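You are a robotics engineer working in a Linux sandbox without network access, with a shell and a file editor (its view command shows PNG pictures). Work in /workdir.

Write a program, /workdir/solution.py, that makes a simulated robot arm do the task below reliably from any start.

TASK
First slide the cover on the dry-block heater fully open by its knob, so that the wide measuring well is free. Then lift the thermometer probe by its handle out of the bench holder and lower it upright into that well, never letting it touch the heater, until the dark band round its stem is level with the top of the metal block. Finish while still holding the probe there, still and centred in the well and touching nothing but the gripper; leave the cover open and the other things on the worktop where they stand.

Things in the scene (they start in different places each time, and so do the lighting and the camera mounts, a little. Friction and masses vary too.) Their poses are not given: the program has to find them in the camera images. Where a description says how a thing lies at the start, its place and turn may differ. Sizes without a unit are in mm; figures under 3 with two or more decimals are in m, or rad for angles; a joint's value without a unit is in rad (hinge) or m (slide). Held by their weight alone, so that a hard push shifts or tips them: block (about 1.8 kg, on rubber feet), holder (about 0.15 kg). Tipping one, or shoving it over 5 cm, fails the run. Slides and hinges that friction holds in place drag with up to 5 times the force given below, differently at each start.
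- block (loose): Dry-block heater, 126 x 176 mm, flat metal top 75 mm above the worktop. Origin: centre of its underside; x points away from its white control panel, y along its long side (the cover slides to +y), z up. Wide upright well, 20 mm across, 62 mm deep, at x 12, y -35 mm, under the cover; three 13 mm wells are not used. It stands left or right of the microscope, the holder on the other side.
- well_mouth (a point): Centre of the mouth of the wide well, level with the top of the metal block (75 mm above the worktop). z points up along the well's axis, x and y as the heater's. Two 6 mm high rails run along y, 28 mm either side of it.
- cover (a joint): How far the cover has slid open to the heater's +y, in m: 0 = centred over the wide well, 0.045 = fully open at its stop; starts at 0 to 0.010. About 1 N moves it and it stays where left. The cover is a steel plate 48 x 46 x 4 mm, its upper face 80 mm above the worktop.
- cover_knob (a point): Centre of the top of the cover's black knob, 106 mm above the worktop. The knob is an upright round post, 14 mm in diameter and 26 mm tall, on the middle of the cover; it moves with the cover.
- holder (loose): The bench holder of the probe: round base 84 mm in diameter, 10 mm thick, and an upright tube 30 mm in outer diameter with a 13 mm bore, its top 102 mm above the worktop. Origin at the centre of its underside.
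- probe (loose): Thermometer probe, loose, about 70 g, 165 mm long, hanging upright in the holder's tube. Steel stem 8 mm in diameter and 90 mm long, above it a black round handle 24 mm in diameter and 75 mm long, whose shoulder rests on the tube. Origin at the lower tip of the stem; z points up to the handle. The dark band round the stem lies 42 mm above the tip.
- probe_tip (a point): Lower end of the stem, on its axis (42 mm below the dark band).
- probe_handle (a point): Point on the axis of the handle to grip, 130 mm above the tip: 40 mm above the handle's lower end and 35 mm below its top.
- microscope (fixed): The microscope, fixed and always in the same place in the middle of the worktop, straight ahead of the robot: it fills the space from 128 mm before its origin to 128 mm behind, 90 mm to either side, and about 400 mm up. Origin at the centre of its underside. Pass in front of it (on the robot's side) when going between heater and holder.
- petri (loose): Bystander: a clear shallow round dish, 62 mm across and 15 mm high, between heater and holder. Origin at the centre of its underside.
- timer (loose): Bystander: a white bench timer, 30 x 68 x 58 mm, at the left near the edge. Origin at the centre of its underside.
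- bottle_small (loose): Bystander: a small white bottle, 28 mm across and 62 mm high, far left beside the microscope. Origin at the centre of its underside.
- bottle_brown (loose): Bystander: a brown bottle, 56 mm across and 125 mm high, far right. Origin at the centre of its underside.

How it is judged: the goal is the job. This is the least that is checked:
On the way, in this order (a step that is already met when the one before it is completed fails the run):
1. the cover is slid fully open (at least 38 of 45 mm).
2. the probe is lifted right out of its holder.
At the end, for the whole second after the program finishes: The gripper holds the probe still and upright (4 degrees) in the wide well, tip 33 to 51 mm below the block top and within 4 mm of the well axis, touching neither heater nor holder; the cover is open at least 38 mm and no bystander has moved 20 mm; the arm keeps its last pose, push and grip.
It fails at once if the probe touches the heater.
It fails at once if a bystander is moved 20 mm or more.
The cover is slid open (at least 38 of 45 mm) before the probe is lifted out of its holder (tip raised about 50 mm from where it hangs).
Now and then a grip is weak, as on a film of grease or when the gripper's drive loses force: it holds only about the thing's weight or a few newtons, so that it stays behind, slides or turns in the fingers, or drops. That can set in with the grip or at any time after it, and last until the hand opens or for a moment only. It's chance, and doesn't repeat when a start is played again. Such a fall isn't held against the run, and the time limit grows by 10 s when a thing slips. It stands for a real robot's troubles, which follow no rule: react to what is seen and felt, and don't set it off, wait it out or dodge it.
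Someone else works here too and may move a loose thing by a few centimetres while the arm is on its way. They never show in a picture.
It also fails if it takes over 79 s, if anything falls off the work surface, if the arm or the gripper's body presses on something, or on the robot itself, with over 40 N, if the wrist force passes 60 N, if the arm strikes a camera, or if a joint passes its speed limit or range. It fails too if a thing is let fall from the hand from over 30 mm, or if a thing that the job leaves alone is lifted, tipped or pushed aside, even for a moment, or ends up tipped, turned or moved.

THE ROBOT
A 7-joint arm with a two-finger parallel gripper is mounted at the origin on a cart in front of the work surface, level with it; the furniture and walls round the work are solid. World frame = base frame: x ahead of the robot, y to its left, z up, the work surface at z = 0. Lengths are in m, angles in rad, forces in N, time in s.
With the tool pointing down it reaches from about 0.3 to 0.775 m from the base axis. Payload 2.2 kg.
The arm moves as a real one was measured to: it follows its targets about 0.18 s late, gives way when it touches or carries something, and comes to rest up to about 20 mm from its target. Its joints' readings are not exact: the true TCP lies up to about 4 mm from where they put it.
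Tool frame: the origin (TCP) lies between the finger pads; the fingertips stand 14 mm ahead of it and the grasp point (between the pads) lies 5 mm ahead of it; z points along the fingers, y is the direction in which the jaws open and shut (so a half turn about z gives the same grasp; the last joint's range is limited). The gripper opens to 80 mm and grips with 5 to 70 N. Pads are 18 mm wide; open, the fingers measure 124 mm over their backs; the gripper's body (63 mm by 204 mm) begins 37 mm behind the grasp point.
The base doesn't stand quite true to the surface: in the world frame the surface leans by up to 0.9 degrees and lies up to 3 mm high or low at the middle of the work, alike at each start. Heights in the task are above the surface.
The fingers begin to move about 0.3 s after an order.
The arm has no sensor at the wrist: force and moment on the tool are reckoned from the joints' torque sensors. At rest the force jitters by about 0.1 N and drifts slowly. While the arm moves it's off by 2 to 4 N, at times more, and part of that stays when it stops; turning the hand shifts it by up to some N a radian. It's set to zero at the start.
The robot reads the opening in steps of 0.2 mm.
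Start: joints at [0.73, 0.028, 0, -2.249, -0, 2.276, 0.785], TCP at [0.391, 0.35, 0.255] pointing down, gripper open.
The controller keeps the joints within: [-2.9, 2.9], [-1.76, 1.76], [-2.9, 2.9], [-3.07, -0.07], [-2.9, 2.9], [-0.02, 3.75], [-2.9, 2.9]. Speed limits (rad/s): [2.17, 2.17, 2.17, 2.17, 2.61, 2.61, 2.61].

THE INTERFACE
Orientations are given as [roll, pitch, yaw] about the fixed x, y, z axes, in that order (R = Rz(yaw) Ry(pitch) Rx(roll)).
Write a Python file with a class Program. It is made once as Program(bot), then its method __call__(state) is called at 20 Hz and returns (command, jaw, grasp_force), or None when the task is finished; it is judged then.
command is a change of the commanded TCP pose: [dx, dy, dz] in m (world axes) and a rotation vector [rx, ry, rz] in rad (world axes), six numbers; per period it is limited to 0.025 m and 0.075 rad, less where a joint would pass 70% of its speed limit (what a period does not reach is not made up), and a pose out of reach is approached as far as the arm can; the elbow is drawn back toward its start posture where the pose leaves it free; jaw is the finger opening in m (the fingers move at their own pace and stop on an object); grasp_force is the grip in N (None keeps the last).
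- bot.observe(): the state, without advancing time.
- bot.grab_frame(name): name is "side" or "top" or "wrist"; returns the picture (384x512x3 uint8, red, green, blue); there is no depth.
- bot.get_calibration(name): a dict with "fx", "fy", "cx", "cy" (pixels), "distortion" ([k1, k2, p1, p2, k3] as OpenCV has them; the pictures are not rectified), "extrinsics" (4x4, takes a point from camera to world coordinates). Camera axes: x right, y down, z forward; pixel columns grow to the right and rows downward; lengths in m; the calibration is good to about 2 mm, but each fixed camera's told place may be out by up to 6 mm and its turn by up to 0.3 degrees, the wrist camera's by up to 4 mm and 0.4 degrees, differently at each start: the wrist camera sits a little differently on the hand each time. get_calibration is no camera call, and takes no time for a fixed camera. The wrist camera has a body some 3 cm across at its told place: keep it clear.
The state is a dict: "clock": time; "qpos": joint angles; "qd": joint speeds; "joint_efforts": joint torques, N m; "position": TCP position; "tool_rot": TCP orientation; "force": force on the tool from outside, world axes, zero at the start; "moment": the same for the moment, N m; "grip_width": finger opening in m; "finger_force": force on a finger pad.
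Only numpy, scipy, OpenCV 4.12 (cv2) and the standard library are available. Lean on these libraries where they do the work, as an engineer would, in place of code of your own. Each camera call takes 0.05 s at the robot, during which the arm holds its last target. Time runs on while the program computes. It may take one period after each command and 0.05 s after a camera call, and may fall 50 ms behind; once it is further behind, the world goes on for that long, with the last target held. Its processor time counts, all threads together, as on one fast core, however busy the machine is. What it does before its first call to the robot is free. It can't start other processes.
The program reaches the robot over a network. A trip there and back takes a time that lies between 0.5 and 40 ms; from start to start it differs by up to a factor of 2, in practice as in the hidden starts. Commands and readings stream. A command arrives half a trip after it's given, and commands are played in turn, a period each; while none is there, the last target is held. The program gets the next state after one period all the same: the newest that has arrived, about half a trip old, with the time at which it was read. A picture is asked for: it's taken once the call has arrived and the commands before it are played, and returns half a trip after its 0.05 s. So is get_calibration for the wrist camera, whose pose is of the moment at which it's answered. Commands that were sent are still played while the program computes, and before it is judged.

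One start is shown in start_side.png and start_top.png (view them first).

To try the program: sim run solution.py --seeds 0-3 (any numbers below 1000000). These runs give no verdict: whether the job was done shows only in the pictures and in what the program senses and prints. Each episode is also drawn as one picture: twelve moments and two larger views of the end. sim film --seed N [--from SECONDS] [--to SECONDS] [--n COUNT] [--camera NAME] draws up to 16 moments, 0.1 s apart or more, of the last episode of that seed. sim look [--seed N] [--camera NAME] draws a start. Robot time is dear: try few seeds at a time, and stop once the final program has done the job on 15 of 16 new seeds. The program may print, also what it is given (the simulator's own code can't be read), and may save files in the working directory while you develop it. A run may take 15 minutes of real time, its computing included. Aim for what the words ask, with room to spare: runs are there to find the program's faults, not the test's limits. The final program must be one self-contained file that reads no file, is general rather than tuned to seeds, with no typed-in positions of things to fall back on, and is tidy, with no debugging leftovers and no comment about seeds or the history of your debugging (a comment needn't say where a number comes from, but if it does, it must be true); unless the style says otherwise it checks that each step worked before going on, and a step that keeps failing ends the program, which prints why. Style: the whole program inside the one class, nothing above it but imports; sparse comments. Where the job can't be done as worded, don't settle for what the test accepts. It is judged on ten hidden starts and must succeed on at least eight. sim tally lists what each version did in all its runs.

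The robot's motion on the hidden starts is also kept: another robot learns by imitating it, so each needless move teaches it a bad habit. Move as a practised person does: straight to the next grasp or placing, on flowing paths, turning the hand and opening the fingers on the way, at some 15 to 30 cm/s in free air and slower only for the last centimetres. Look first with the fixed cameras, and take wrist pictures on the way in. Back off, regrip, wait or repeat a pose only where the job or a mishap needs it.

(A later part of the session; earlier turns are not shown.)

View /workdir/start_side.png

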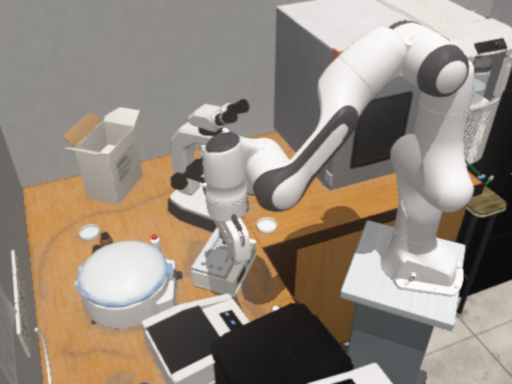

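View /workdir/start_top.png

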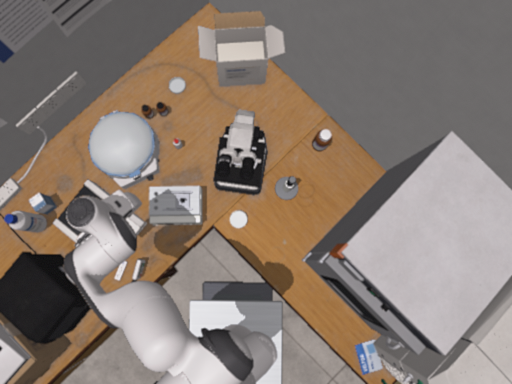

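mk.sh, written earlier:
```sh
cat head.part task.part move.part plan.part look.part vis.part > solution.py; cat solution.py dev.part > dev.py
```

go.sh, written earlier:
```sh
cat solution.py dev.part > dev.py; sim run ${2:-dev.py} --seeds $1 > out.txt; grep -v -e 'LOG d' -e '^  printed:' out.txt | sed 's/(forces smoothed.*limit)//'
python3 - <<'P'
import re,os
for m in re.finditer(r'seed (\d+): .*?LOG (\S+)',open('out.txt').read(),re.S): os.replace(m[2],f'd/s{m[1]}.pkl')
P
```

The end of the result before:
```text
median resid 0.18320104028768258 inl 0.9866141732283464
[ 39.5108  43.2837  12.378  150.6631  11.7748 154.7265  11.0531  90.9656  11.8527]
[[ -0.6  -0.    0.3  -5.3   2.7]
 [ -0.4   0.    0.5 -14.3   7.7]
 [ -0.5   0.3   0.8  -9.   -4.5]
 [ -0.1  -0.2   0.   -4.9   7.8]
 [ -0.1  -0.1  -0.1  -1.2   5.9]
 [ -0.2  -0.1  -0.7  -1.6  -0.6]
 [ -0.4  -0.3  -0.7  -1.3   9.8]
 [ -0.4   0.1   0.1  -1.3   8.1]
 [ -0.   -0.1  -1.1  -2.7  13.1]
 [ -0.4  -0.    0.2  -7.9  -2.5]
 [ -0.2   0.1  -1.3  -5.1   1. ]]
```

```bash
cd /workdir; python3 - <<'E'
from ed import *
sub('vis.part',"    def handle_parts","    def holder_outline",'''    def hoop(self, eye, radius, height, lighter):
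        """The near side of an edge round the probe; lighter says whether that is above (1) or below (-1)."""
        rows = self.arc([0, 0, height], radius, self.DARK, 6, np.arctan2(eye[1], eye[0]), 1.0)
        rows[:, 6:9] = 0, 0, lighter
        return rows

    def handle_parts(self, eye, upto):
        """The handle's shoulder, sides and grey ring, with the probe's tip as origin."""
        return [*self.post(eye, 0.0118, 0.097, upto, (0.011, 0.091), 10),
                self.hoop(eye, 0.0124, 0.1506, 1), self.hoop(eye, 0.0118, 0.1547, -1)]

''')
sub('vis.part',"        band = self.arc","\n    def tip_in_hand",'''        band = [self.hoop(eye, 0.0041, 0.0397, -1), self.hoop(eye, 0.0041, 0.0434, 1)]
        return self.placed(band + self.handle_parts(eye, 0.122), tip, rot)
''')
sub('vis.part',"        dip = (total","        fits =","")
rep('vis.part',"rows[:, 9] < self.ANY","rows[:, 9] != self.ANY")
rep('head.part',"ANY, STRIPE = range(5)","ANY = range(4)")
sub('look.part',"        view, start = self.from_hand",None,'''        view = self.from_hand(view)
        spread = [0.001, 0.001, 0.003, 0.03 if band_shows else 0.005, 0.01]
        fit = self.refine(view, self.probe_outline, self.held, spread, reaches=(7, 4, 3, 2))
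        if fit.share < (0.85 if band_shows else 0.66):
            x, _, z, pitch, _ = self.held
            turned = [np.array([x - (z - self.PAD) * np.tan(pitch), 0, self.PAD, pitch + turn, 0])
                      for turn in (np.linspace(-0.4, 0.4, 41) if band_shows else np.linspace(-0.04, 0.04, 5))]
            slides = [np.outer(np.arange(-0.008, 0.034, 0.001), -self.probe_axes(pose)[:, 2]) for pose in turned]
            slipped = self.refine(view, self.probe_outline,
                                  self.search(view, self.probe_outline, turned, slides, 1.3), spread)
            fit = slipped if slipped.share > fit.share + 0.04 else fit
        band, shoulder = fit.matched[:12].mean(), fit.matched[12:22].mean()
        seen = min(fit.share, shoulder, band if band_shows else 1) >= 0.5
        if seen:
            self.held = fit.pose
        return seen

''')
sub('task.part',"    def grasp_goal","    def upright_at",'''    def knob_room(self):
        """How far the empty hand has yet to rise to be clear of the knob."""
        return max(self.heater[2] + 0.062 - self.aim[2], 0)

''')
sub('task.part',"        goal = self.grasp_goal(lambda","            return False",'''        (yaw,), lean = self.posture([[self.knob(0), self.knob(self.TRAVEL)]])
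        if not (yield from self.reach(lambda: np.r_[self.knob(self.heater[4]), yaw, lean, 0], self.track_heater,
                                      drop=0.065, gate=0.028, slow=0.08, tolerance=0.005)):
''')
sub('task.part',"        goal = self.grasp_goal(self.handle","            return False",'''        (yaw, _), lean = self.posture([self.lift_points(), self.dip_points()])
        drop = 0.085 if norm(self.aim[:3] - self.handle()) > 0.012 else 0.008
        if not (yield from self.reach(lambda: np.r_[self.handle(), yaw, lean, 0], self.track_holder,
                                      drop=drop, gate=0.6 * drop, slow=0.1, tolerance=0.005)):
''')
sub('task.part',"    def knob_room","    def upright_at","")
sub('task.part',"    def headroom","    def dip_probe","")
rep('task.part',"self.headroom(), 0.065, 0.028, 0.04, 0.0015)","drop=0.065, gate=0.028, slow=0.04, tolerance=0.0015)")
rep('task.part',"self.headroom(), 0.105, 0.056, 0.045, 0.0018, self.grip_holds)","drop=0.105, gate=0.056, slow=0.045, tolerance=0.0018,\n                                      guard=self.grip_holds)")
rep('task.part',", self.aim[3], [self.held[3]])",")")
rep('task.part',"tries=3","tries=4")
rep('task.part','''            print(f"{self.now:.1f} s: the probe has left the fingers")
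''','''            if not self.tip_in(self.holder, np.inf):
                raise RuntimeError("the probe has fallen out of the fingers away from its holder")
            print(f"{self.now:.1f} s: the probe has slid back into its holder")
''')
rep('task.part','''        return self.unseen < 3 and self.slips < 3 and self.state["grip_width"] > 0.018''','''        return self.unseen < 3 and self.slips < 3

    def probe_lost(self):
        return self.held is not None and self.state["grip_width"] < 0.018''')
rep('task.part','''        if self.held is not None and self.state["grip_width"] < 0.018:''',"        if self.probe_lost():")
sub('plan.part',"    def posture","    def crossing",'''    def posture(self, stops):
        """A yaw for each stop (a list of grasp points) and one lean for all, with room and little turning."""
        yaws = np.radians(np.arange(-75, 121, 7.5))
        options = []
        for lean in np.radians(np.arange(0, 36, 5)) if self.held is None else [self.held[3]]:
            cost, chosen = 2.0 * lean, [self.aim[3]]
            for points in stops:
                poses = np.zeros((len(yaws), len(points), 6))
                poses[..., :3], poses[..., 3], poses[..., 4] = points, yaws[:, None], lean
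                if self.held is None:
                    backed = poses.copy()
                    backed[..., :3] -= 0.04 * self.hand_axes(poses[:, 0]).as_matrix()[:, None, :, 2]
                    poses = np.hstack([poses, backed])
                tight = np.maximum(self.MARGIN + 0.005 - self.clearance(poses).min(axis=1), 0) / self.MARGIN
                costs = 0.4 * np.abs(yaws - chosen[-1]) + 0.3 * (yaws - 0.5) ** 2 + 2.5 * tight ** 2
                cost += costs.min()
                chosen.append(yaws[costs.argmin()])
            options.append((cost, chosen[1:], lean))
        return min(options)[1:]

''')
rep('move.part',"track, rise, drop,","track, drop,")
rep('move.part','''        planned = goal()
''','''        planned, rise = goal(), self.headroom()
        if norm((planned - self.aim)[:2]) < 0.05:
            drop = min(drop, max(self.aim[2] + rise - planned[2], gate + 0.015))
''')
rep('move.part',"    def reach(",'''    def headroom(self):
        """How far the hand has to rise before it moves sideways: off the knob, or the probe's tip above the holder."""
        if self.held is None:
            return max(self.heater[2] + 0.062 - self.aim[2], 0)
        return max(self.holder[2] + 0.142 - self.tip()[2] - self.error_from(self.aim)[2], 0)

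    def reach(''')
rep('move.part','''            wait = 0.2''','''            if self.probe_lost():
                return None
            if norm((goal() - planned) * self.METRIC) > 0.022:
                print(f"{self.now:.1f} s: the target has shifted, so the way there is planned anew")
                return None
            wait = 0.2''')
rep('move.part',"and left > 0.006","and (left > 0.006 or not passed)")
rep('move.part',"        done, pace, last = 0.0, 0.0, self.now - 0.05\n","""        done, last = 0.0, self.now - 0.05
        pace = max((self.rate * self.METRIC) @ ((path[1] - path[0]) * self.METRIC) / along[1], 0)
""")
E
sh mk.sh; python3 mock.py "[{}]" | grep -v cover; python3 rp.py 15,37,55; sh go.sh 75
```

```text
time grasp lift ins final z drift clear
{} [15.8  0.7  2.   0.8  0.6  0.5 16.9 21.2] [17.9  1.4  2.9  1.   0.8  1.4 34.9] 16.0
seed 75: ran (21.82 s, 0.79 s of it while the program computed)
  peaks : {'wrist_N': 5.35, 'joint_speed': 0.52}; upsets: ['block was moved 33 mm at 1.3 s']
    1.8 s: the target has shifted, so the way there is planned anew
    20.4 s: cover 44.8 mm open, tip 41.2 mm deep and 0.3 mm off the well's axis
seed 75 drawn, picture: /workdir/pics/film_20_75.png
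1 run
Traceback (most recent call last):
  File "/workdir/rp.py", line 15, in <module>
    p,w=setup(R,l);ok=getattr(p,'track_'+n)(w);f=p.f;out[n].append('%d%s%.0f/%d'%(l[0],':' if ok else '!',f.share*100,f.matched[:26].sum()))
                                                 ^^^
AttributeError: 'P' object has no attribute 'f'
```

```bash
cd /workdir; sh go.sh 1,15,55,58,25; python3 sm.py 75,1,15,55,58,25
```

View /workdir/m.png

View /workdir/pics/film_20_75.png

```text
seed 1: ran (20.18 s, 0.91 s of it while the program computed)
  peaks : {'wrist_N': 6.78, 'joint_speed': 0.52}
    18.7 s: cover 45.0 mm open, tip 42.6 mm deep and 0.3 mm off the well's axis
seed 15: ran (17.42 s, 0.92 s of it while the program computed)
  peaks : {'wrist_N': 8.22, 'joint_speed': 0.41}
    16.0 s: cover 45.2 mm open, tip 42.3 mm deep and 0.3 mm off the well's axis
seed 55: ran (21.47 s, 0.9 s of it while the program computed)
  peaks : {'wrist_N': 6.24, 'joint_speed': 0.51}; upsets: ['block was moved 21 mm at 3.5 s']
    3.8 s: the target has shifted, so the way there is planned anew
    20.0 s: cover 44.7 mm open, tip 42.6 mm deep and 0.2 mm off the well's axis
seed 58: ran (21.66 s, 1.01 s of it while the program computed)
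  peaks : {'wrist_N': 5.78, 'joint_speed': 0.54}; upsets: ['block was moved 17 mm at 3.6 s']
    20.2 s: cover 45.3 mm open, tip 40.6 mm deep and 0.6 mm off the well's axis
seed 25: ran (18.92 s, 0.76 s of it while the program computed)
  peaks : {'wrist_N': 5.25, 'joint_speed': 0.44}
    17.4 s: cover 45.1 mm open, tip 42.3 mm deep and 0.7 mm off the well's axis
seed 1 drawn, picture: /workdir/pics/film_25_1.png
seed 15 drawn, picture: /workdir/pics/film_25_15.png
seed 25 drawn, picture: /workdir/pics/film_25_25.png
seed 55 drawn, picture: /workdir/pics/film_25_55.png
seed 58 drawn, picture: /workdir/pics/film_25_58.png
5 run
 75 T 20.4 clear  23 lean  0/24 cover 44.8 tip [  0.3  -0.2 -41.3] max 2.0 lift 1.4 tilt 0.2 held [ 0.9 -0.   3. ] still 4.8 endv 1.6
  1 T 18.7 clear  12 lean 25/20 cover 45.0 tip [ -0.    0.2 -42.5] max 1.6 lift 2.2 tilt 0.2 held [ 0.5 -0.2  3.4] still 4.5 endv 1.4
 15 T 16.0 clear  15 lean  0/29 cover 45.2 tip [ -0.   -0.2 -42.3] max 1.9 lift 2.1 tilt 0.6 held [0.2 0.2 1.1] still 3.9 endv 1.1
 55 T 20.0 clear  21 lean 30/20 cover 44.7 tip [  0.1   0.1 -42.6] max 1.6 lift 1.8 tilt 0.1 held [ 0.7 -0.1  3.9] still 4.5 endv 1.4
 58 T 20.2 clear  12 lean 30/35 cover 45.3 tip [ -0.6   0.  -40.6] max 2.3 lift 1.6 tilt 0.8 held [-0.   0.   3.9] still 4.4 endv 1.5
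 25 T 17.4 clear  15 lean  0/35 cover 45.1 tip [ -0.5  -0.5 -42.4] max 1.3 lift 1.1 tilt 0.4 held [-0.9 -0.   5.1] still 5.1 endv 1.9
```

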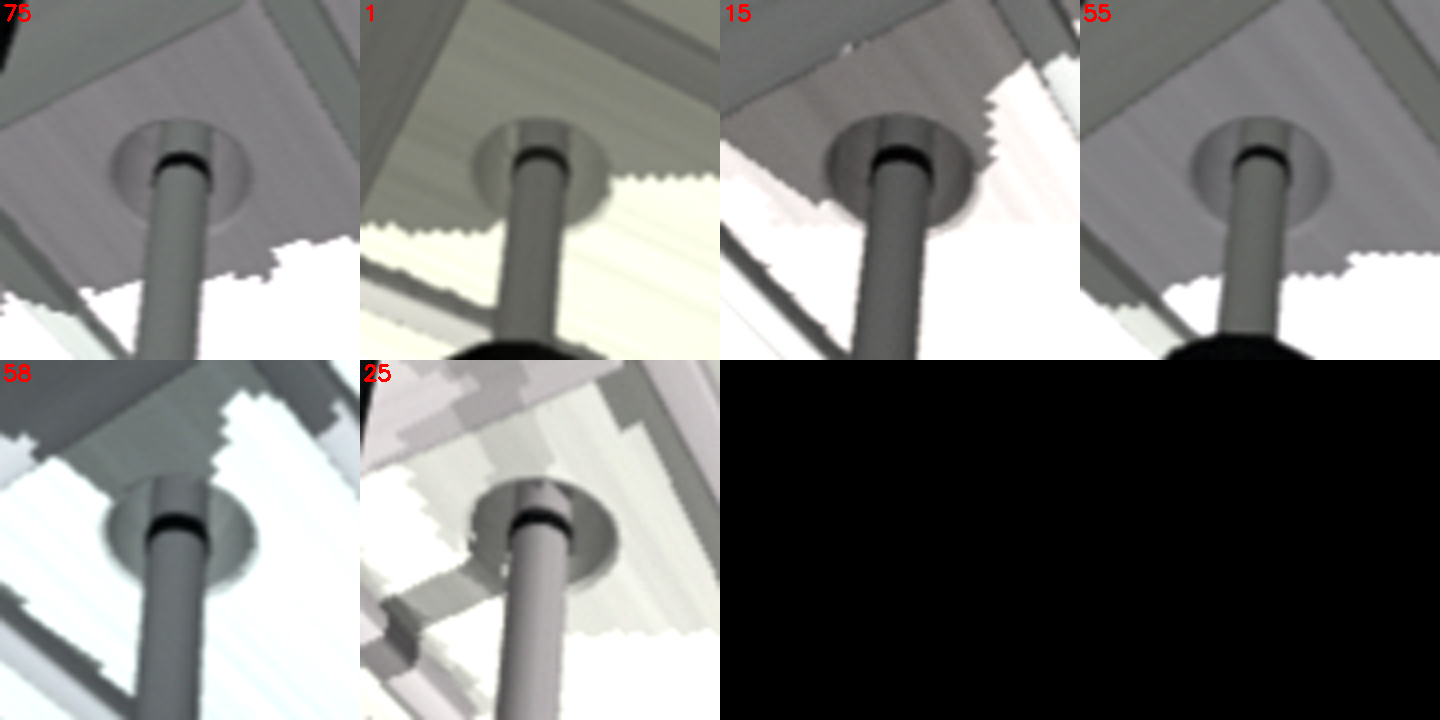

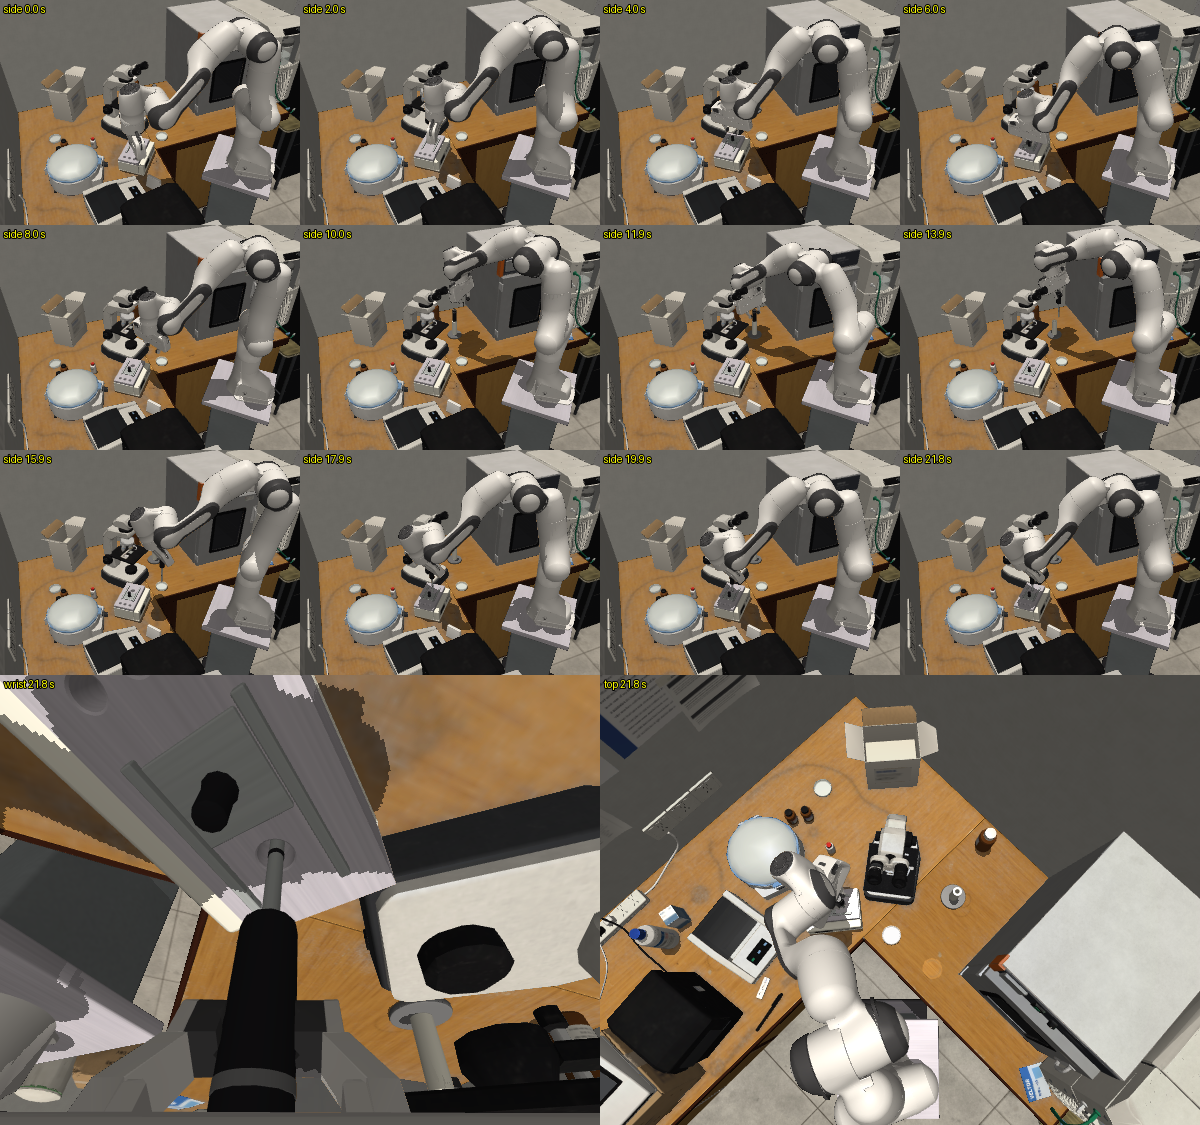

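```bash
cd /workdir; cat > t12.py <<'E'
from rp import *
I=[]
for se in eval(sys.argv[1]):
    R=load(se);a,c=R['v'][1];b=R['e'][0][0];o=R['s'][-1][8];u=tuple(map(float,proj(c,o[:3])));A,B=[cv2.getRectSubPix(i,(50,50),u) for i in(a,b)]
    I.append(cv2.resize(np.vstack([A,B,cv2.absdiff(A,B)])[...,::-1],None,fx=5,fy=5,interpolation=cv2.INTER_CUBIC));out=[]
    for l in [l for l in R['l'] if l[6] is not None][2:6]:
        p,w=setup(R,l);ok=p.track_holder(w);out.append(((p.holder[:3]-o[:3])*1e3).round(1).tolist()+[round(p.f.share,2).item()] if ok else None)
    print(se,out)
mont(I,6);curves(load(58))
E
python3 t12.py 75,1,15,55,58,25; sed -n 1,500p solution.py
```

View /workdir/m.png

View /workdir/m2.png

```text
75 [[-0.0, -0.0, -1.0, 0.94], [-0.1, -0.2, -0.9, 0.87], [0.3, -0.3, -2.8, 0.81], None]
1 [[0.0, -0.3, -1.2, 0.92], [-0.6, -0.6, -0.8, 0.94], None, None]
15 [None, [-1.0, -0.2, -1.3, 0.78], [0.3, 2.6, 1.3, 0.72], [-0.3, 4.2, 0.8, 0.68]]
55 [None, [-0.8, -0.3, -1.5, 0.84], [-0.1, -0.8, -3.5, 0.78], None]
58 [[0.8, 0.9, -1.2, 0.74], [0.3, 0.3, -2.3, 0.69], None, None]
25 [None, [-0.3, 0.2, -3.8, 0.93], [0.3, 0.1, -3.6, 0.96], [0.6, -1.8, -4.0, 0.96]]
from collections import deque
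from types import SimpleNamespace

import cv2
import numpy as np
from numpy.linalg import norm
from scipy.interpolate import interp1d
from scipy.ndimage import gaussian_filter1d
from scipy.optimize import least_squares
from scipy.spatial.transform import Rotation


class Program:
    """Slides the heater's cover open, then holds the thermometer probe in the wide well."""

    DARK, LIGHT, GREY, ANY = range(4)  # how an outline stands out from its surroundings

    PAD_EDGES = (((6.9, 10.9, 13.6), (9.2, 9.0, -4), (0, 1, 0)),  # ends in mm, outward direction
                 ((8.7, 8.2, -4), (-8.7, 8.2, -4), (0, 1, 0)),
                 ((-8.6, 8.2, -4), (-8.6, 0, -4), (-1, 0, 0)),
                 ((6.9, 1, 13.6), (6.9, 10.9, 13.6), (1, 0, 0)))
    PAD = 0.005  # grasp point ahead of the TCP
    TRAVEL = 0.045
    BAND = 0.042
    STICK_OUT = 0.137  # grasp point above the tip; leaves a gap between the handle and the palm

    # Keep-out boxes for what never moves (centre, half size, yaw): three for the microscope, one for the cabinet.
    FIXTURES = (((0.65, -0.008, 0.1), (0.13, 0.09, 0.1), -0.08),
                ((0.67, -0.012, 0.2), (0.1, 0.05, 0.18), -0.08),
                ((0.55, -0.002, 0.37), (0.045, 0.055, 0.04), -0.08),
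                ((0.26, -0.589, 0.24), (0.225, 0.28, 0.245), -np.pi / 4))
    HAND_BALLS = np.array([(0, y, z, 0.03) for y in (-0.075, 0, 0.075) for z in (-0.06, -0.085)]
                          + [(0, 0, z, 0.047) for z in (-0.14, -0.2, -0.255)]
                          + [(0.072, 0.011, -0.084, 0.022), (0, 0.055, -0.125, 0.03)])
    ARM_BALLS = np.array([(0, 0, 0, 0.05), (0, 0.04, 0, 0.052), (0, 0.08, 0, 0.052), (-0.06, 0.085, 0, 0.04),
                          (-0.12, 0.075, 0, 0.04), (-0.18, 0.04, 0, 0.055), (-0.22, 0, 0, 0.06)])
    MARGIN = 0.02
    METRIC = np.array([1, 1, 1, 0.28, 0.35, 0.35])  # path length per unit of a hand pose

    # The arm's links (a, d, quarter turns of twist) and its joints' behaviour, fitted to recorded motion.
    LINKS = np.array([(0, 0.333, 0), (0, 0, -1), (0, 0.316, 1), (0.0825, 0, 1), (-0.0825, 0.384, -1),
                      (0, 0, 1), (0.088, 0.2056, 1)])
    JOINT_OFFSETS = np.array([0, 0, 0, 0, 0.026, -0.004, -0.046])
    STIFFNESS, TOOL_STIFFNESS = np.array([108, 35, 74, 18, 39, 44, 7.5]), np.repeat([303, 10.8], 3)
    DAMPING, TOOL_DAMPING = np.array([14.4, 6.7, 10.7, 5.5, 4.4, 5.2, 0.96]), np.repeat([29, 1.6], 3)
    INERTIA, WRIST_MASS = np.array([0.27, 0.6, 0.18, 0.15, 0.09, 0.09, 0.08]), 4.5
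    FRICTION = np.array([0.99, 1.01, 0.54, 0.78, 0.89, 1.0, 0.35])
    SAG = np.array([-0.7, -0.48, -0.19, 0.58, -0.19, -0.59, -0.02])
    LAG = 0.16
    SMOOTH = 10
    GAIN_P, GAIN_I, GAIN_F = 0.4, 1.0, 4.0
    PLAY = 0.001
    V0, V1, ROT, ELB, ACC, FR = 0.02, 0.1, 0.7, 1, 0.9, 1

    def __init__(self, bot):
        cv2.setNumThreads(1)
        self.bot = bot
        self.state = None
        self.jaw, self.squeeze = 0.08, 20.0
        self.heater = self.holder = self.held = None
        self.well_shows = self.picture_due = False
        self.looked_at = -np.inf
        self.readings, self.aims = deque(maxlen=8), deque(maxlen=12)
        self.trim, self.rate, self.rubbing = np.zeros(6), np.zeros(6), np.zeros(7)
        self.obstacles = list(self.FIXTURES)
        self.draw_heater()
        self.steps = self.job()

    def __call__(self, state):
        self.note(state)
        try:
            command = next(self.steps, None)
        except RuntimeError as reason:
            print(f"Stopped at {state['clock']:.1f} s: {reason}")
            return None
        return None if command is None else (command, self.jaw, self.squeeze)

    # ---- The job ----

    def job(self):
        self.aim = self.eased = self.hand_pose()
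        self.aims.append((self.now, self.aim))
        self.commanded = self.state["position"], Rotation.from_euler("xyz", self.state["tool_rot"])
        self.survey()
        yield self.servo()
        yield from self.insist(self.open_cover, "the cover would not open")
        yield from self.insist(self.dip_probe, "the probe could not be brought into the well")

    @staticmethod
    def insist(step, complaint, tries=4):
        for _ in range(tries):
            if (yield from step()):
                return
        raise RuntimeError(complaint)

    def survey(self):
        self.lens = self.bot.get_calibration("wrist")
        told = np.eye(4)
        told[:3, 3], told[:3, :3] = self.commanded[0], self.commanded[1].as_matrix()
        self.mount = np.linalg.solve(told, self.lens["extrinsics"])
        view = self.from_hand(self.look())
        shift = self.search(view, self.pad_outline, np.outer([-0.003, 0, 0.003], [0, 0, 1]),
                            self.grid(0.009, 0.006, 0.001), 1.5)
        pads = self.refine(view, self.pad_outline, shift, [0.004] * 3)
        if pads.share > 0.5:
            self.mount[:3, 3] -= pads.pose

        view = self.view_of(self.bot.grab_frame("top"), self.bot.get_calibration("top"))
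        starts = [[0.52, y, 0.075, yaw, 0.005, 0, 0] for y in (-0.27, 0.21) for yaw in np.linspace(-0.4, 0.4, 9)]
        pose = self.search(view, self.heater_outline, np.array(starts), self.grid(0.14, 0.14, 0.005), 1)
        heater = self.refine(view, self.heater_outline, pose, [0.01, 0.01, 0.002, 0.1, 0.003, 0.001, 0.001],
                             reaches=(2, 2))
        starts = [[x, -np.sign(pose[1]) * y, 0, 0, 0, 0, 0] for x in (0.41, 0.59) for y in (0.14, 0.32)]
        pose = self.search(view, self.holder_outline, np.array(starts), self.grid(0.09, 0.09, 0.004), 1)
        holder = self.refine(view, self.holder_outline, pose, [0.01, 0.01] + [0.001] * 5, reaches=(2, 2))
        if min(heater.share, holder.share) < 0.45:
            raise RuntimeError("the top camera does not show both the heater and the holder")
        self.heater, self.holder = heater.pose, holder.pose
        cap = self.search(view, self.cap_outline, [np.array([0.7, -0.31, 0.125])], self.grid(0.12, 0.14, 0.004), 1)
        self.obstacles.append((cap * [1, 1, 0.5], (0.023, 0.023, 0.0625), 0))

    def knob(self, travel):
        yaw = self.heater[3]
        return self.heater[:3] + [-travel * np.sin(yaw), travel * np.cos(yaw), 0.024]

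    def handle(self):
        return self.holder[:3] + self.holder_axes(self.holder) @ [*self.holder[3:5], 0.012 + self.STICK_OUT]

    def lift_points(self):
        return [self.handle() + [0, 0, up] for up in (0, 0.05, 0.11)]

    def dip_points(self):
        return [self.heater[:3] + [0, 0, self.STICK_OUT + up] for up in (-self.BAND, 0, 0.045)]

    def tip(self):
        return self.tool[:3] @ [*self.tip_in_hand(self.held), 1]

    def upright_at(self, tip, yaw):
        pose = np.array([0, 0, 0, yaw, self.held[3], -self.held[4]])
        pose[:3] = tip - self.hand_axes(pose).apply(self.tip_in_hand(self.held) - [0, 0, self.PAD])
        return pose

    def open_cover(self):
        self.jaw, self.squeeze = 0.04, 30.0
        (yaw,), lean = self.posture([[self.knob(0), self.knob(self.TRAVEL)]])
        if not (yield from self.reach(lambda: np.r_[self.knob(self.heater[4]), yaw, lean, 0], self.track_heater,
                                      drop=0.065, gate=0.028, slow=0.08, tolerance=0.005)):
            return False
        if (yield from self.close_on(0.014)):
            yield from self.slide_cover()
        yield from self.let_go(0.04)
        view = self.look_past_fingers()
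        travels = self.heater + np.outer(np.arange(0.001, 0.046, 0.002) - self.heater[4], np.eye(7)[4])
        self.heater = self.search(view, self.heater_outline, travels, self.grid(0.003, 0.003, 0.001), 2)
        self.well_shows = self.track_heater(view, 0.005) and self.heater[4] > self.TRAVEL - 0.003
        if not self.well_shows:
            print(f"{self.now:.1f} s: the cover is not seen fully open")
        return self.well_shows

    def slide_cover(self):
        """Draws the gripped knob along the rails until it stands against the stop."""
        along = np.r_[self.knob(1) - self.knob(0), 0, 0, 0]
        start, trim, stroke = self.hand_pose(), self.trim, self.TRAVEL - self.heater[4]
        progress = deque([-1], maxlen=3)

        def steer(done, left):
            progress.append((self.hand_pose() - start) @ along - stroke)
            if progress[-1] > 0.005 or (progress[-1] > -0.001 and np.ptp(progress) < 0.0006):
                return None
            return max(0.018, 8 * (stroke - done)), 0

        yield from self.follow([self.aim, self.aim + (stroke + 0.016) * along], 0.09, steer)
        self.aim = self.aim + ((self.hand_pose() - self.aim) @ along) * along
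        self.trim = trim

    def take_probe(self):
        self.jaw, self.squeeze = 0.055, 40.0
        (yaw, _), lean = self.posture([self.lift_points(), self.dip_points()])
        drop = 0.085 if norm(self.aim[:3] - self.handle()) > 0.012 else 0.008
        if not (yield from self.reach(lambda: np.r_[self.handle(), yaw, lean, 0], self.track_holder,
                                      drop=drop, gate=0.6 * drop, slow=0.1, tolerance=0.005)):
            return False
        if (yield from self.close_on(0.024)) and self.state["finger_force"] > 10:
            self.aim = np.r_[self.hand_pose()[:3], self.aim[3:]]
            grasped = np.linalg.solve(self.tool, [*self.handle(), 1])
            self.held = np.array([grasped[0], 0, grasped[2], self.hand_pose()[4], 0])
            if self.track_probe(self.look_past_fingers(), band_shows=False):
                self.gripped, self.unseen, self.slips = self.held, 0, 0
                return True
        print(f"{self.now:.1f} s: the handle is not firmly in the fingers")
        yield from self.let_go(0.055)
        return False

    def tip_in(self, thing, height):
        offset = self.tip() - thing[:3]
        return norm(offset[:2]) < 0.015 and offset[2] < height

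    def grip_holds(self, view):
        """Follows the probe in the fingers. One slip out in the open is made up for; any other calls for a new grip."""
        self.unseen = 0 if self.track_probe(view, not self.tip_in(self.holder, 0.09)) else self.unseen + 1
        slip = norm(self.tip_in_hand(self.held) - self.tip_in_hand(self.gripped))
        if slip > 0.004:
            print(f"{self.now:.1f} s: the probe has slipped by {1000 * slip:.0f} mm")
            self.gripped, self.squeeze = self.held, 70.0
            self.slips += 1
        if (self.slips or self.state["finger_force"] < 10) and self.tip_in(self.holder, 0.1):
            self.slips = 3
        return self.unseen < 3 and self.slips < 3

    def probe_lost(self):
        return self.held is not None and self.state["grip_width"] < 0.018

    def put_back(self):
        """Hangs the probe in its holder again and lets go."""
        (yaw,), _ = self.posture([self.lift_points()])
        if not self.tip_in(self.holder, 0.102):
            def goal():
                return self.upright_at(self.holder[:3] + [0, 0, 0.085], yaw)

            def track(view):
                return self.track_probe(view) and self.track_holder(view)

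            if not (yield from self.reach(goal, track, drop=0.065, gate=0.028, slow=0.04, tolerance=0.0015)):
                return False

        def steer(done, left):
            if self.now - self.looked_at > 0.25:
                self.track_probe(self.look_past_fingers(), band_shows=False)
            gap = self.tip()[2] + self.error_from(self.aim)[2] - self.holder[2] - 0.012
            return (0.02 + 4 * gap, 0) if gap > 0.001 else None

        yield from self.follow([self.aim, self.above(self.aim, self.handle()[2] - 0.003 - self.aim[2])], 0.12, steer)
        yield from self.let_go(0.055)
        return True

    def dip_probe(self):
        if self.probe_lost():
            if not self.tip_in(self.holder, np.inf):
                raise RuntimeError("the probe has fallen out of the fingers away from its holder")
            print(f"{self.now:.1f} s: the probe has slid back into its holder")
            yield from self.let_go(0.055)
        if self.held is not None and (self.slips >= 3 or self.unseen >= 3):
            yield from self.insist(self.put_back, "the probe could not be put back for a new grip", 2)
        if self.held is None:
            yield from self.insist(self.take_probe, "the probe could not be gripped")
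        (yaw,), _ = self.posture([self.dip_points()])

        def goal():
            return self.upright_at(self.heater[:3] - [0, 0, self.BAND], yaw)

        def track(view):
            return self.unseen == 0 and self.track_heater(view) and self.heater[4] > 0.039

        if not (yield from self.reach(goal, track, drop=0.105, gate=0.056, slow=0.045, tolerance=0.0018,
                                      guard=self.grip_holds)):
            return False
        yield from self.settle()
        view = self.look_past_fingers()
        if not (self.grip_holds(view) and track(view)):
            return False
        offset = self.tip() - self.heater[:3]
        print(f"{self.now:.1f} s: cover {1000 * self.heater[4]:.1f} mm open, tip {-1000 * offset[2]:.1f} mm deep "
              f"and {1000 * norm(offset[:2]):.1f} mm off the well's axis")
        return norm(offset[:2]) < 0.003 and abs(offset[2] + self.BAND) < 0.005

    # ---- Moving ----

    def note(self, state):
        """Works out the joints' axes and the tool's pose from the corrected joint readings."""
        self.state, self.axes, self.pivots = state, [], []
        tool = np.eye(4)
        angles = np.column_stack([self.LINKS[:, 2] * np.pi / 2, state["qpos"] + self.JOINT_OFFSETS])
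        for (a, d, _), turn in zip(self.LINKS, Rotation.from_euler("XZ", angles).as_matrix()):
            tool[:3, 3] += tool[:3, :3] @ ([a, 0, 0] + d * turn[:, 2])
            tool[:3, :3] = tool[:3, :3] @ turn
            self.axes.append(tool[:3, 2].copy())
            self.pivots.append(tool[:3, 3].copy())
        tool[:3, :3] = tool[:3, :3] @ Rotation.from_euler("z", -np.pi / 4).as_matrix()
        if not self.readings or state["clock"] > self.readings[-1][0]:
            self.readings.append((state["clock"], tool))

    @property
    def tool(self):
        return self.readings[-1][1]

    @property
    def now(self):
        return self.state["clock"]

    @staticmethod
    def recall(history, time):
        times, values = zip(*history)
        return values[0] if len(times) < 2 else interp1d(times, values, axis=0)(np.clip(time, times[0], times[-1]))

    def hand_pose(self):
        roll, pitch, yaw = Rotation.from_matrix(self.tool[:3, :3]).as_euler("xyz")
        return np.r_[self.tool[:3] @ [0, 0, self.PAD, 1], yaw, pitch, roll % (2 * np.pi) - np.pi]

    def working_point(self):
        return np.array([0, 0, self.PAD]) if self.held is None else self.tip_in_hand(self.held)

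    def error_from(self, pose):
        """How far the working point (the probe's tip, if held) and the hand's turn are from a hand pose."""
        tool, rot, point = self.tool, self.hand_axes(pose), self.working_point()
        return np.r_[pose[:3] + rot.apply(point - [0, 0, self.PAD]) - tool[:3] @ [*point, 1],
                     (rot * Rotation.from_matrix(tool[:3, :3].T)).as_rotvec()]

    def jacobian(self, point):
        return np.hstack([np.cross(self.axes, self.tool[:3] @ [*point, 1] - self.pivots), self.axes]).T

    def servo(self):
        """One command toward self.aim, set off by what the soft arm needs against drag, inertia and friction."""
        elapsed = np.clip(self.now - self.aims[-1][0], 0.01, 0.15)
        for _ in range(10):
            accel = self.SMOOTH ** 2 * (self.aim - self.eased) - 1.8 * self.SMOOTH * self.rate
            self.rate = self.rate + accel * elapsed / 10
            self.eased = self.eased + self.rate * elapsed / 10
        self.aims.append((max(self.now, self.aims[-1][0] + 0.001), self.eased))
        yaw, lean = self.eased[3:5]
        twist = np.eye(6)
        twist[3:, 3:] = Rotation.from_euler("ZY", [yaw, lean]).as_matrix()[:, ::-1]
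        twist[3:, 3] = 0, 0, 1
        velocity = twist @ self.rate

        point = self.working_point()
        jac, at_point, at_wrist = map(self.jacobian, ([0, 0, self.PAD], point, [0, 0, -0.2]))
        inverse = np.linalg.pinv(jac)
        elbow = (np.eye(7) - inverse @ jac)[:, 2] * -0.6 * self.state["qpos"][2]
        speeds, accels = inverse @ velocity, inverse @ twist @ accel

        error = self.error_from(self.recall(self.aims, self.now - self.LAG))
        error -= velocity * (velocity[:3] @ error[:3]) / (velocity[:3] @ velocity[:3] + self.V0 ** 2)
        error *= np.repeat([1, self.ROT], 3)
        pull = error * elapsed / (1 + (norm(self.rate * self.METRIC) / self.V1) ** 2)
        motion = (speeds + elbow * self.ELB) * elapsed + self.GAIN_F * np.linalg.pinv(at_point) @ pull
        self.rubbing = np.clip(self.rubbing + motion / self.PLAY, -1, 1)
        limit = np.repeat([0.02, 0.06], 3)
        self.trim = np.clip(self.trim + self.GAIN_I * pull, -limit, limit)

        stiffness = jac.T * self.TOOL_STIFFNESS @ jac + np.diag(self.STIFFNESS)
        torque = (jac.T @ (self.TOOL_DAMPING * velocity) + self.DAMPING * speeds
                  + self.WRIST_MASS * at_wrist[:3].T @ at_wrist[:3] @ accels + self.INERTIA * accels
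                  + self.FR * self.FRICTION * self.rubbing + self.SAG + 0.7 * (self.held is not None) * jac[2])
        correction = at_point @ (np.linalg.solve(stiffness, torque) - self.JOINT_OFFSETS) + self.trim + self.GAIN_P * pull / elapsed + 0.045 * self.picture_due * velocity

        wanted = self.hand_axes(self.eased)
        rot = Rotation.from_rotvec(correction[3:]) * wanted
        target = self.eased[:3] + wanted.apply(point - [0, 0, self.PAD]) + correction[:3] - rot.apply(point)
        command = np.r_[target - self.commanded[0], (rot * self.commanded[1].inv()).as_rotvec()]
        command /= max(1, norm(command[:3]) / 0.024, norm(command[3:]) / 0.07, np.abs(inverse @ command).max() / 0.066)
        self.commanded = self.commanded[0] + command[:3], Rotation.from_rotvec(command[3:]) * self.commanded[1]
        return command

    def pause(self, seconds, until=lambda: False):
        end = self.now + seconds
        while self.now < end and not until():
            yield self.servo()

    def settle(self):
        """Closes in on the aim, then leaves the target alone so that friction holds the arm still."""
        yield from self.pause(0.4)
        yield from self.pause(1.5, lambda: norm(self.error_from(self.aim)[:3]) < 0.001 and self.speed() < 0.004)
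        for _ in range(20):
            yield np.zeros(6)
            if self.now > self.aims[-1][0] + 0.15 and self.speed() < 0.0015:
                break

    def speed(self):
        moved = (self.tool - self.recall(self.readings, self.now - 0.1)) @ [*self.working_point(), 1]
        return norm(moved) / 0.1

    def close_on(self, diameter):
        self.jaw = 0.0
        widths = deque([self.state["grip_width"]], maxlen=3)
        start = widths[0]

        def shut():
            widths.append(self.state["grip_width"])
            stalled = widths[-1] < start - 0.003 and np.ptp(widths) < 0.0005
            return stalled or self.state["finger_force"] > 0.8 * self.squeeze

        yield from self.pause(1.8, shut)
        return abs(self.state["grip_width"] - diameter) < 0.003

    def let_go(self, jaw):
        self.jaw = jaw
        yield from self.pause(1.5, lambda: self.state["grip_width"] > jaw - 0.014)
        self.held = None

    def flowing(self, corners):
        """Evenly spaced hand poses through the corners, rounded off, and their distances along the path."""
        corners = np.array(corners)
        marks = np.r_[0, np.cumsum(norm(np.diff(corners, axis=0) * self.METRIC, axis=1) + 1e-9)]
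        along = np.linspace(0, marks[-1], max(int(marks[-1] / 0.002), 3))
        path = np.pad(interp1d(marks, corners, axis=0)(along), ((40, 40), (0, 0)), "reflect", reflect_type="odd")
        return gaussian_filter1d(path, 9, axis=0)[40:-40], along

    def follow(self, corners, speed, steer):
        """Moves along a path. steer(done, left) gives a speed limit and a shift of the path, or None to break off."""
        path, along = self.flowing(corners)
        bend = norm(np.gradient(np.gradient(path * self.METRIC, along, axis=0), along, axis=0), axis=1)
        allowed = np.minimum(speed ** 2, 0.9 / (bend + 1e-6))
        allowed[-1] = 0.015 ** 2
        allowed = np.sqrt(np.minimum.accumulate((allowed + 0.9 * along)[::-1])[::-1] - 0.9 * along)
        pose_at = interp1d(along, path, axis=0)
        done, last = 0.0, self.now - 0.05
        pace = max((self.rate * self.METRIC) @ ((path[1] - path[0]) * self.METRIC) / along[1], 0)
        while done < along[-1]:
            order = steer(done, along[-1] - done)
            if order is None:
                return False
            elapsed, last = min(self.now - last, 0.15), self.now
            pace = min(pace + 0.6 * elapsed, order[0], np.interp(done + pace * elapsed / 2, along, allowed))
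            done = min(done + pace * elapsed, along[-1])
            self.aim = pose_at(done) + order[1]
            yield self.servo()
        return True

    def above(self, pose, height):
        """A hand pose backed off along the fingers, or straight up with the probe in hand."""
        back = -self.hand_axes(pose).as_matrix()[:, 2] if self.held is None else np.array([0, 0, 1])
        return pose + np.r_[back * height / back[2], 0, 0, 0]

    def headroom(self):
        """How far the hand has to rise before it moves sideways: off the knob, or the probe's tip above the holder."""
        if self.held is None:
            return max(self.heater[2] + 0.062 - self.aim[2], 0)
        return max(self.holder[2] + 0.142 - self.tip()[2] - self.error_from(self.aim)[2], 0)

    def reach(self, goal, track, drop, gate, slow, tolerance, guard=None):
        """Rises, crosses over and comes down on goal(), which track keeps up to date from wrist pictures.

        The hand goes on past the height gate only when the target is freshly seen and lined up.
        """
        planned, rise = goal(), self.headroom()
        if norm((planned - self.aim)[:2]) < 0.05:
            drop = min(drop, max(self.aim[2] + rise - planned[2], gate + 0.015))
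        corners = [self.aim, *self.crossing(self.above(self.aim, rise), self.above(planned, drop)), planned]
        gate = norm(self.above(planned, gate) - planned)
        shift, passed, seen_at, deadline = np.zeros(6), False, -np.inf, np.inf

        def steer(done, left):
            nonlocal shift, passed, seen_at, deadline
            near = left < drop + 0.11
            if self.picture_due:
                view = self.look_past_fingers()
                if guard and not guard(view):
                    return None
                if near and track(view):
                    seen_at = self.now
            if self.probe_lost():
                return None
            if norm((goal() - planned) * self.METRIC) > 0.022:
                print(f"{self.now:.1f} s: the target has shifted, so the way there is planned anew")
                return None
            wait = 0.2 if near else 0.3 if guard else np.inf
            self.picture_due = self.now - self.looked_at > wait - 0.01 and (left > 0.006 or not passed)

            change = 0.5 * (goal() - planned - shift) * near
            shift = shift + change / max(1, norm(change * self.METRIC) / 0.006)
            miss = self.error_from(goal())[:3]
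            miss = norm(miss - (self.above(planned, miss[2]) - planned)[:3])
            if gate < left < gate + 0.012 or (left <= gate and not passed):
                passed = self.now - seen_at < 0.5 and miss < tolerance
                deadline = np.inf if passed else min(deadline, self.now + 3.5)
            if self.now > deadline or (passed and left < gate and miss > 2.5 * tolerance):
                print(f"{self.now:.1f} s: not lined up with the target")
                return None
            limit = np.sqrt(slow ** 2 + 0.5 * max(left - gate - 0.01, 0))
            if not passed:
                limit = min(limit, 7 * max(left - gate, 0))
            if self.held is not None and done < rise - 0.04:
                limit = min(limit, 0.035 + 2 * done)
            return limit, shift

        arrived = yield from self.follow(corners, 0.27, steer)
        self.picture_due = False
        return arrived

    # ---- Keeping clear. A hand pose is the grasp point (3), yaw, lean and roll. ----

    @staticmethod
    def hand_axes(pose):
        return Rotation.from_euler("ZYX", pose[..., 3:] + [0, 0, np.pi])

    def clearance(self, poses):
        """Least gap between the obstacles and the hand, wrist and forearm, for each hand pose."""
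        flat = poses.reshape(-1, 6)
        rot = self.hand_axes(flat).as_matrix()
        down = rot[:, :, 2]
        wrist = flange = flat[:, :3] - 0.2106 * down
        for _ in range(3):
            radial, rise = norm(wrist[:, :2], axis=1), wrist[:, 2] - 0.333
            span = np.hypot(radial, rise)
            bend = np.arccos(np.clip((span ** 2 + 0.393 ** 2 - 0.327 ** 2) / (2 * 0.393 * span), -1, 1))
            slope = np.arctan2(rise, radial) - bend - 0.212
            forearm = np.column_stack([wrist[:, :2] * (np.cos(slope) / radial)[:, None], np.sin(slope)])
            left = np.cross(forearm, down)
            left /= norm(left, axis=1, keepdims=True)
            wrist = flange - 0.088 * np.cross(down, left)
```

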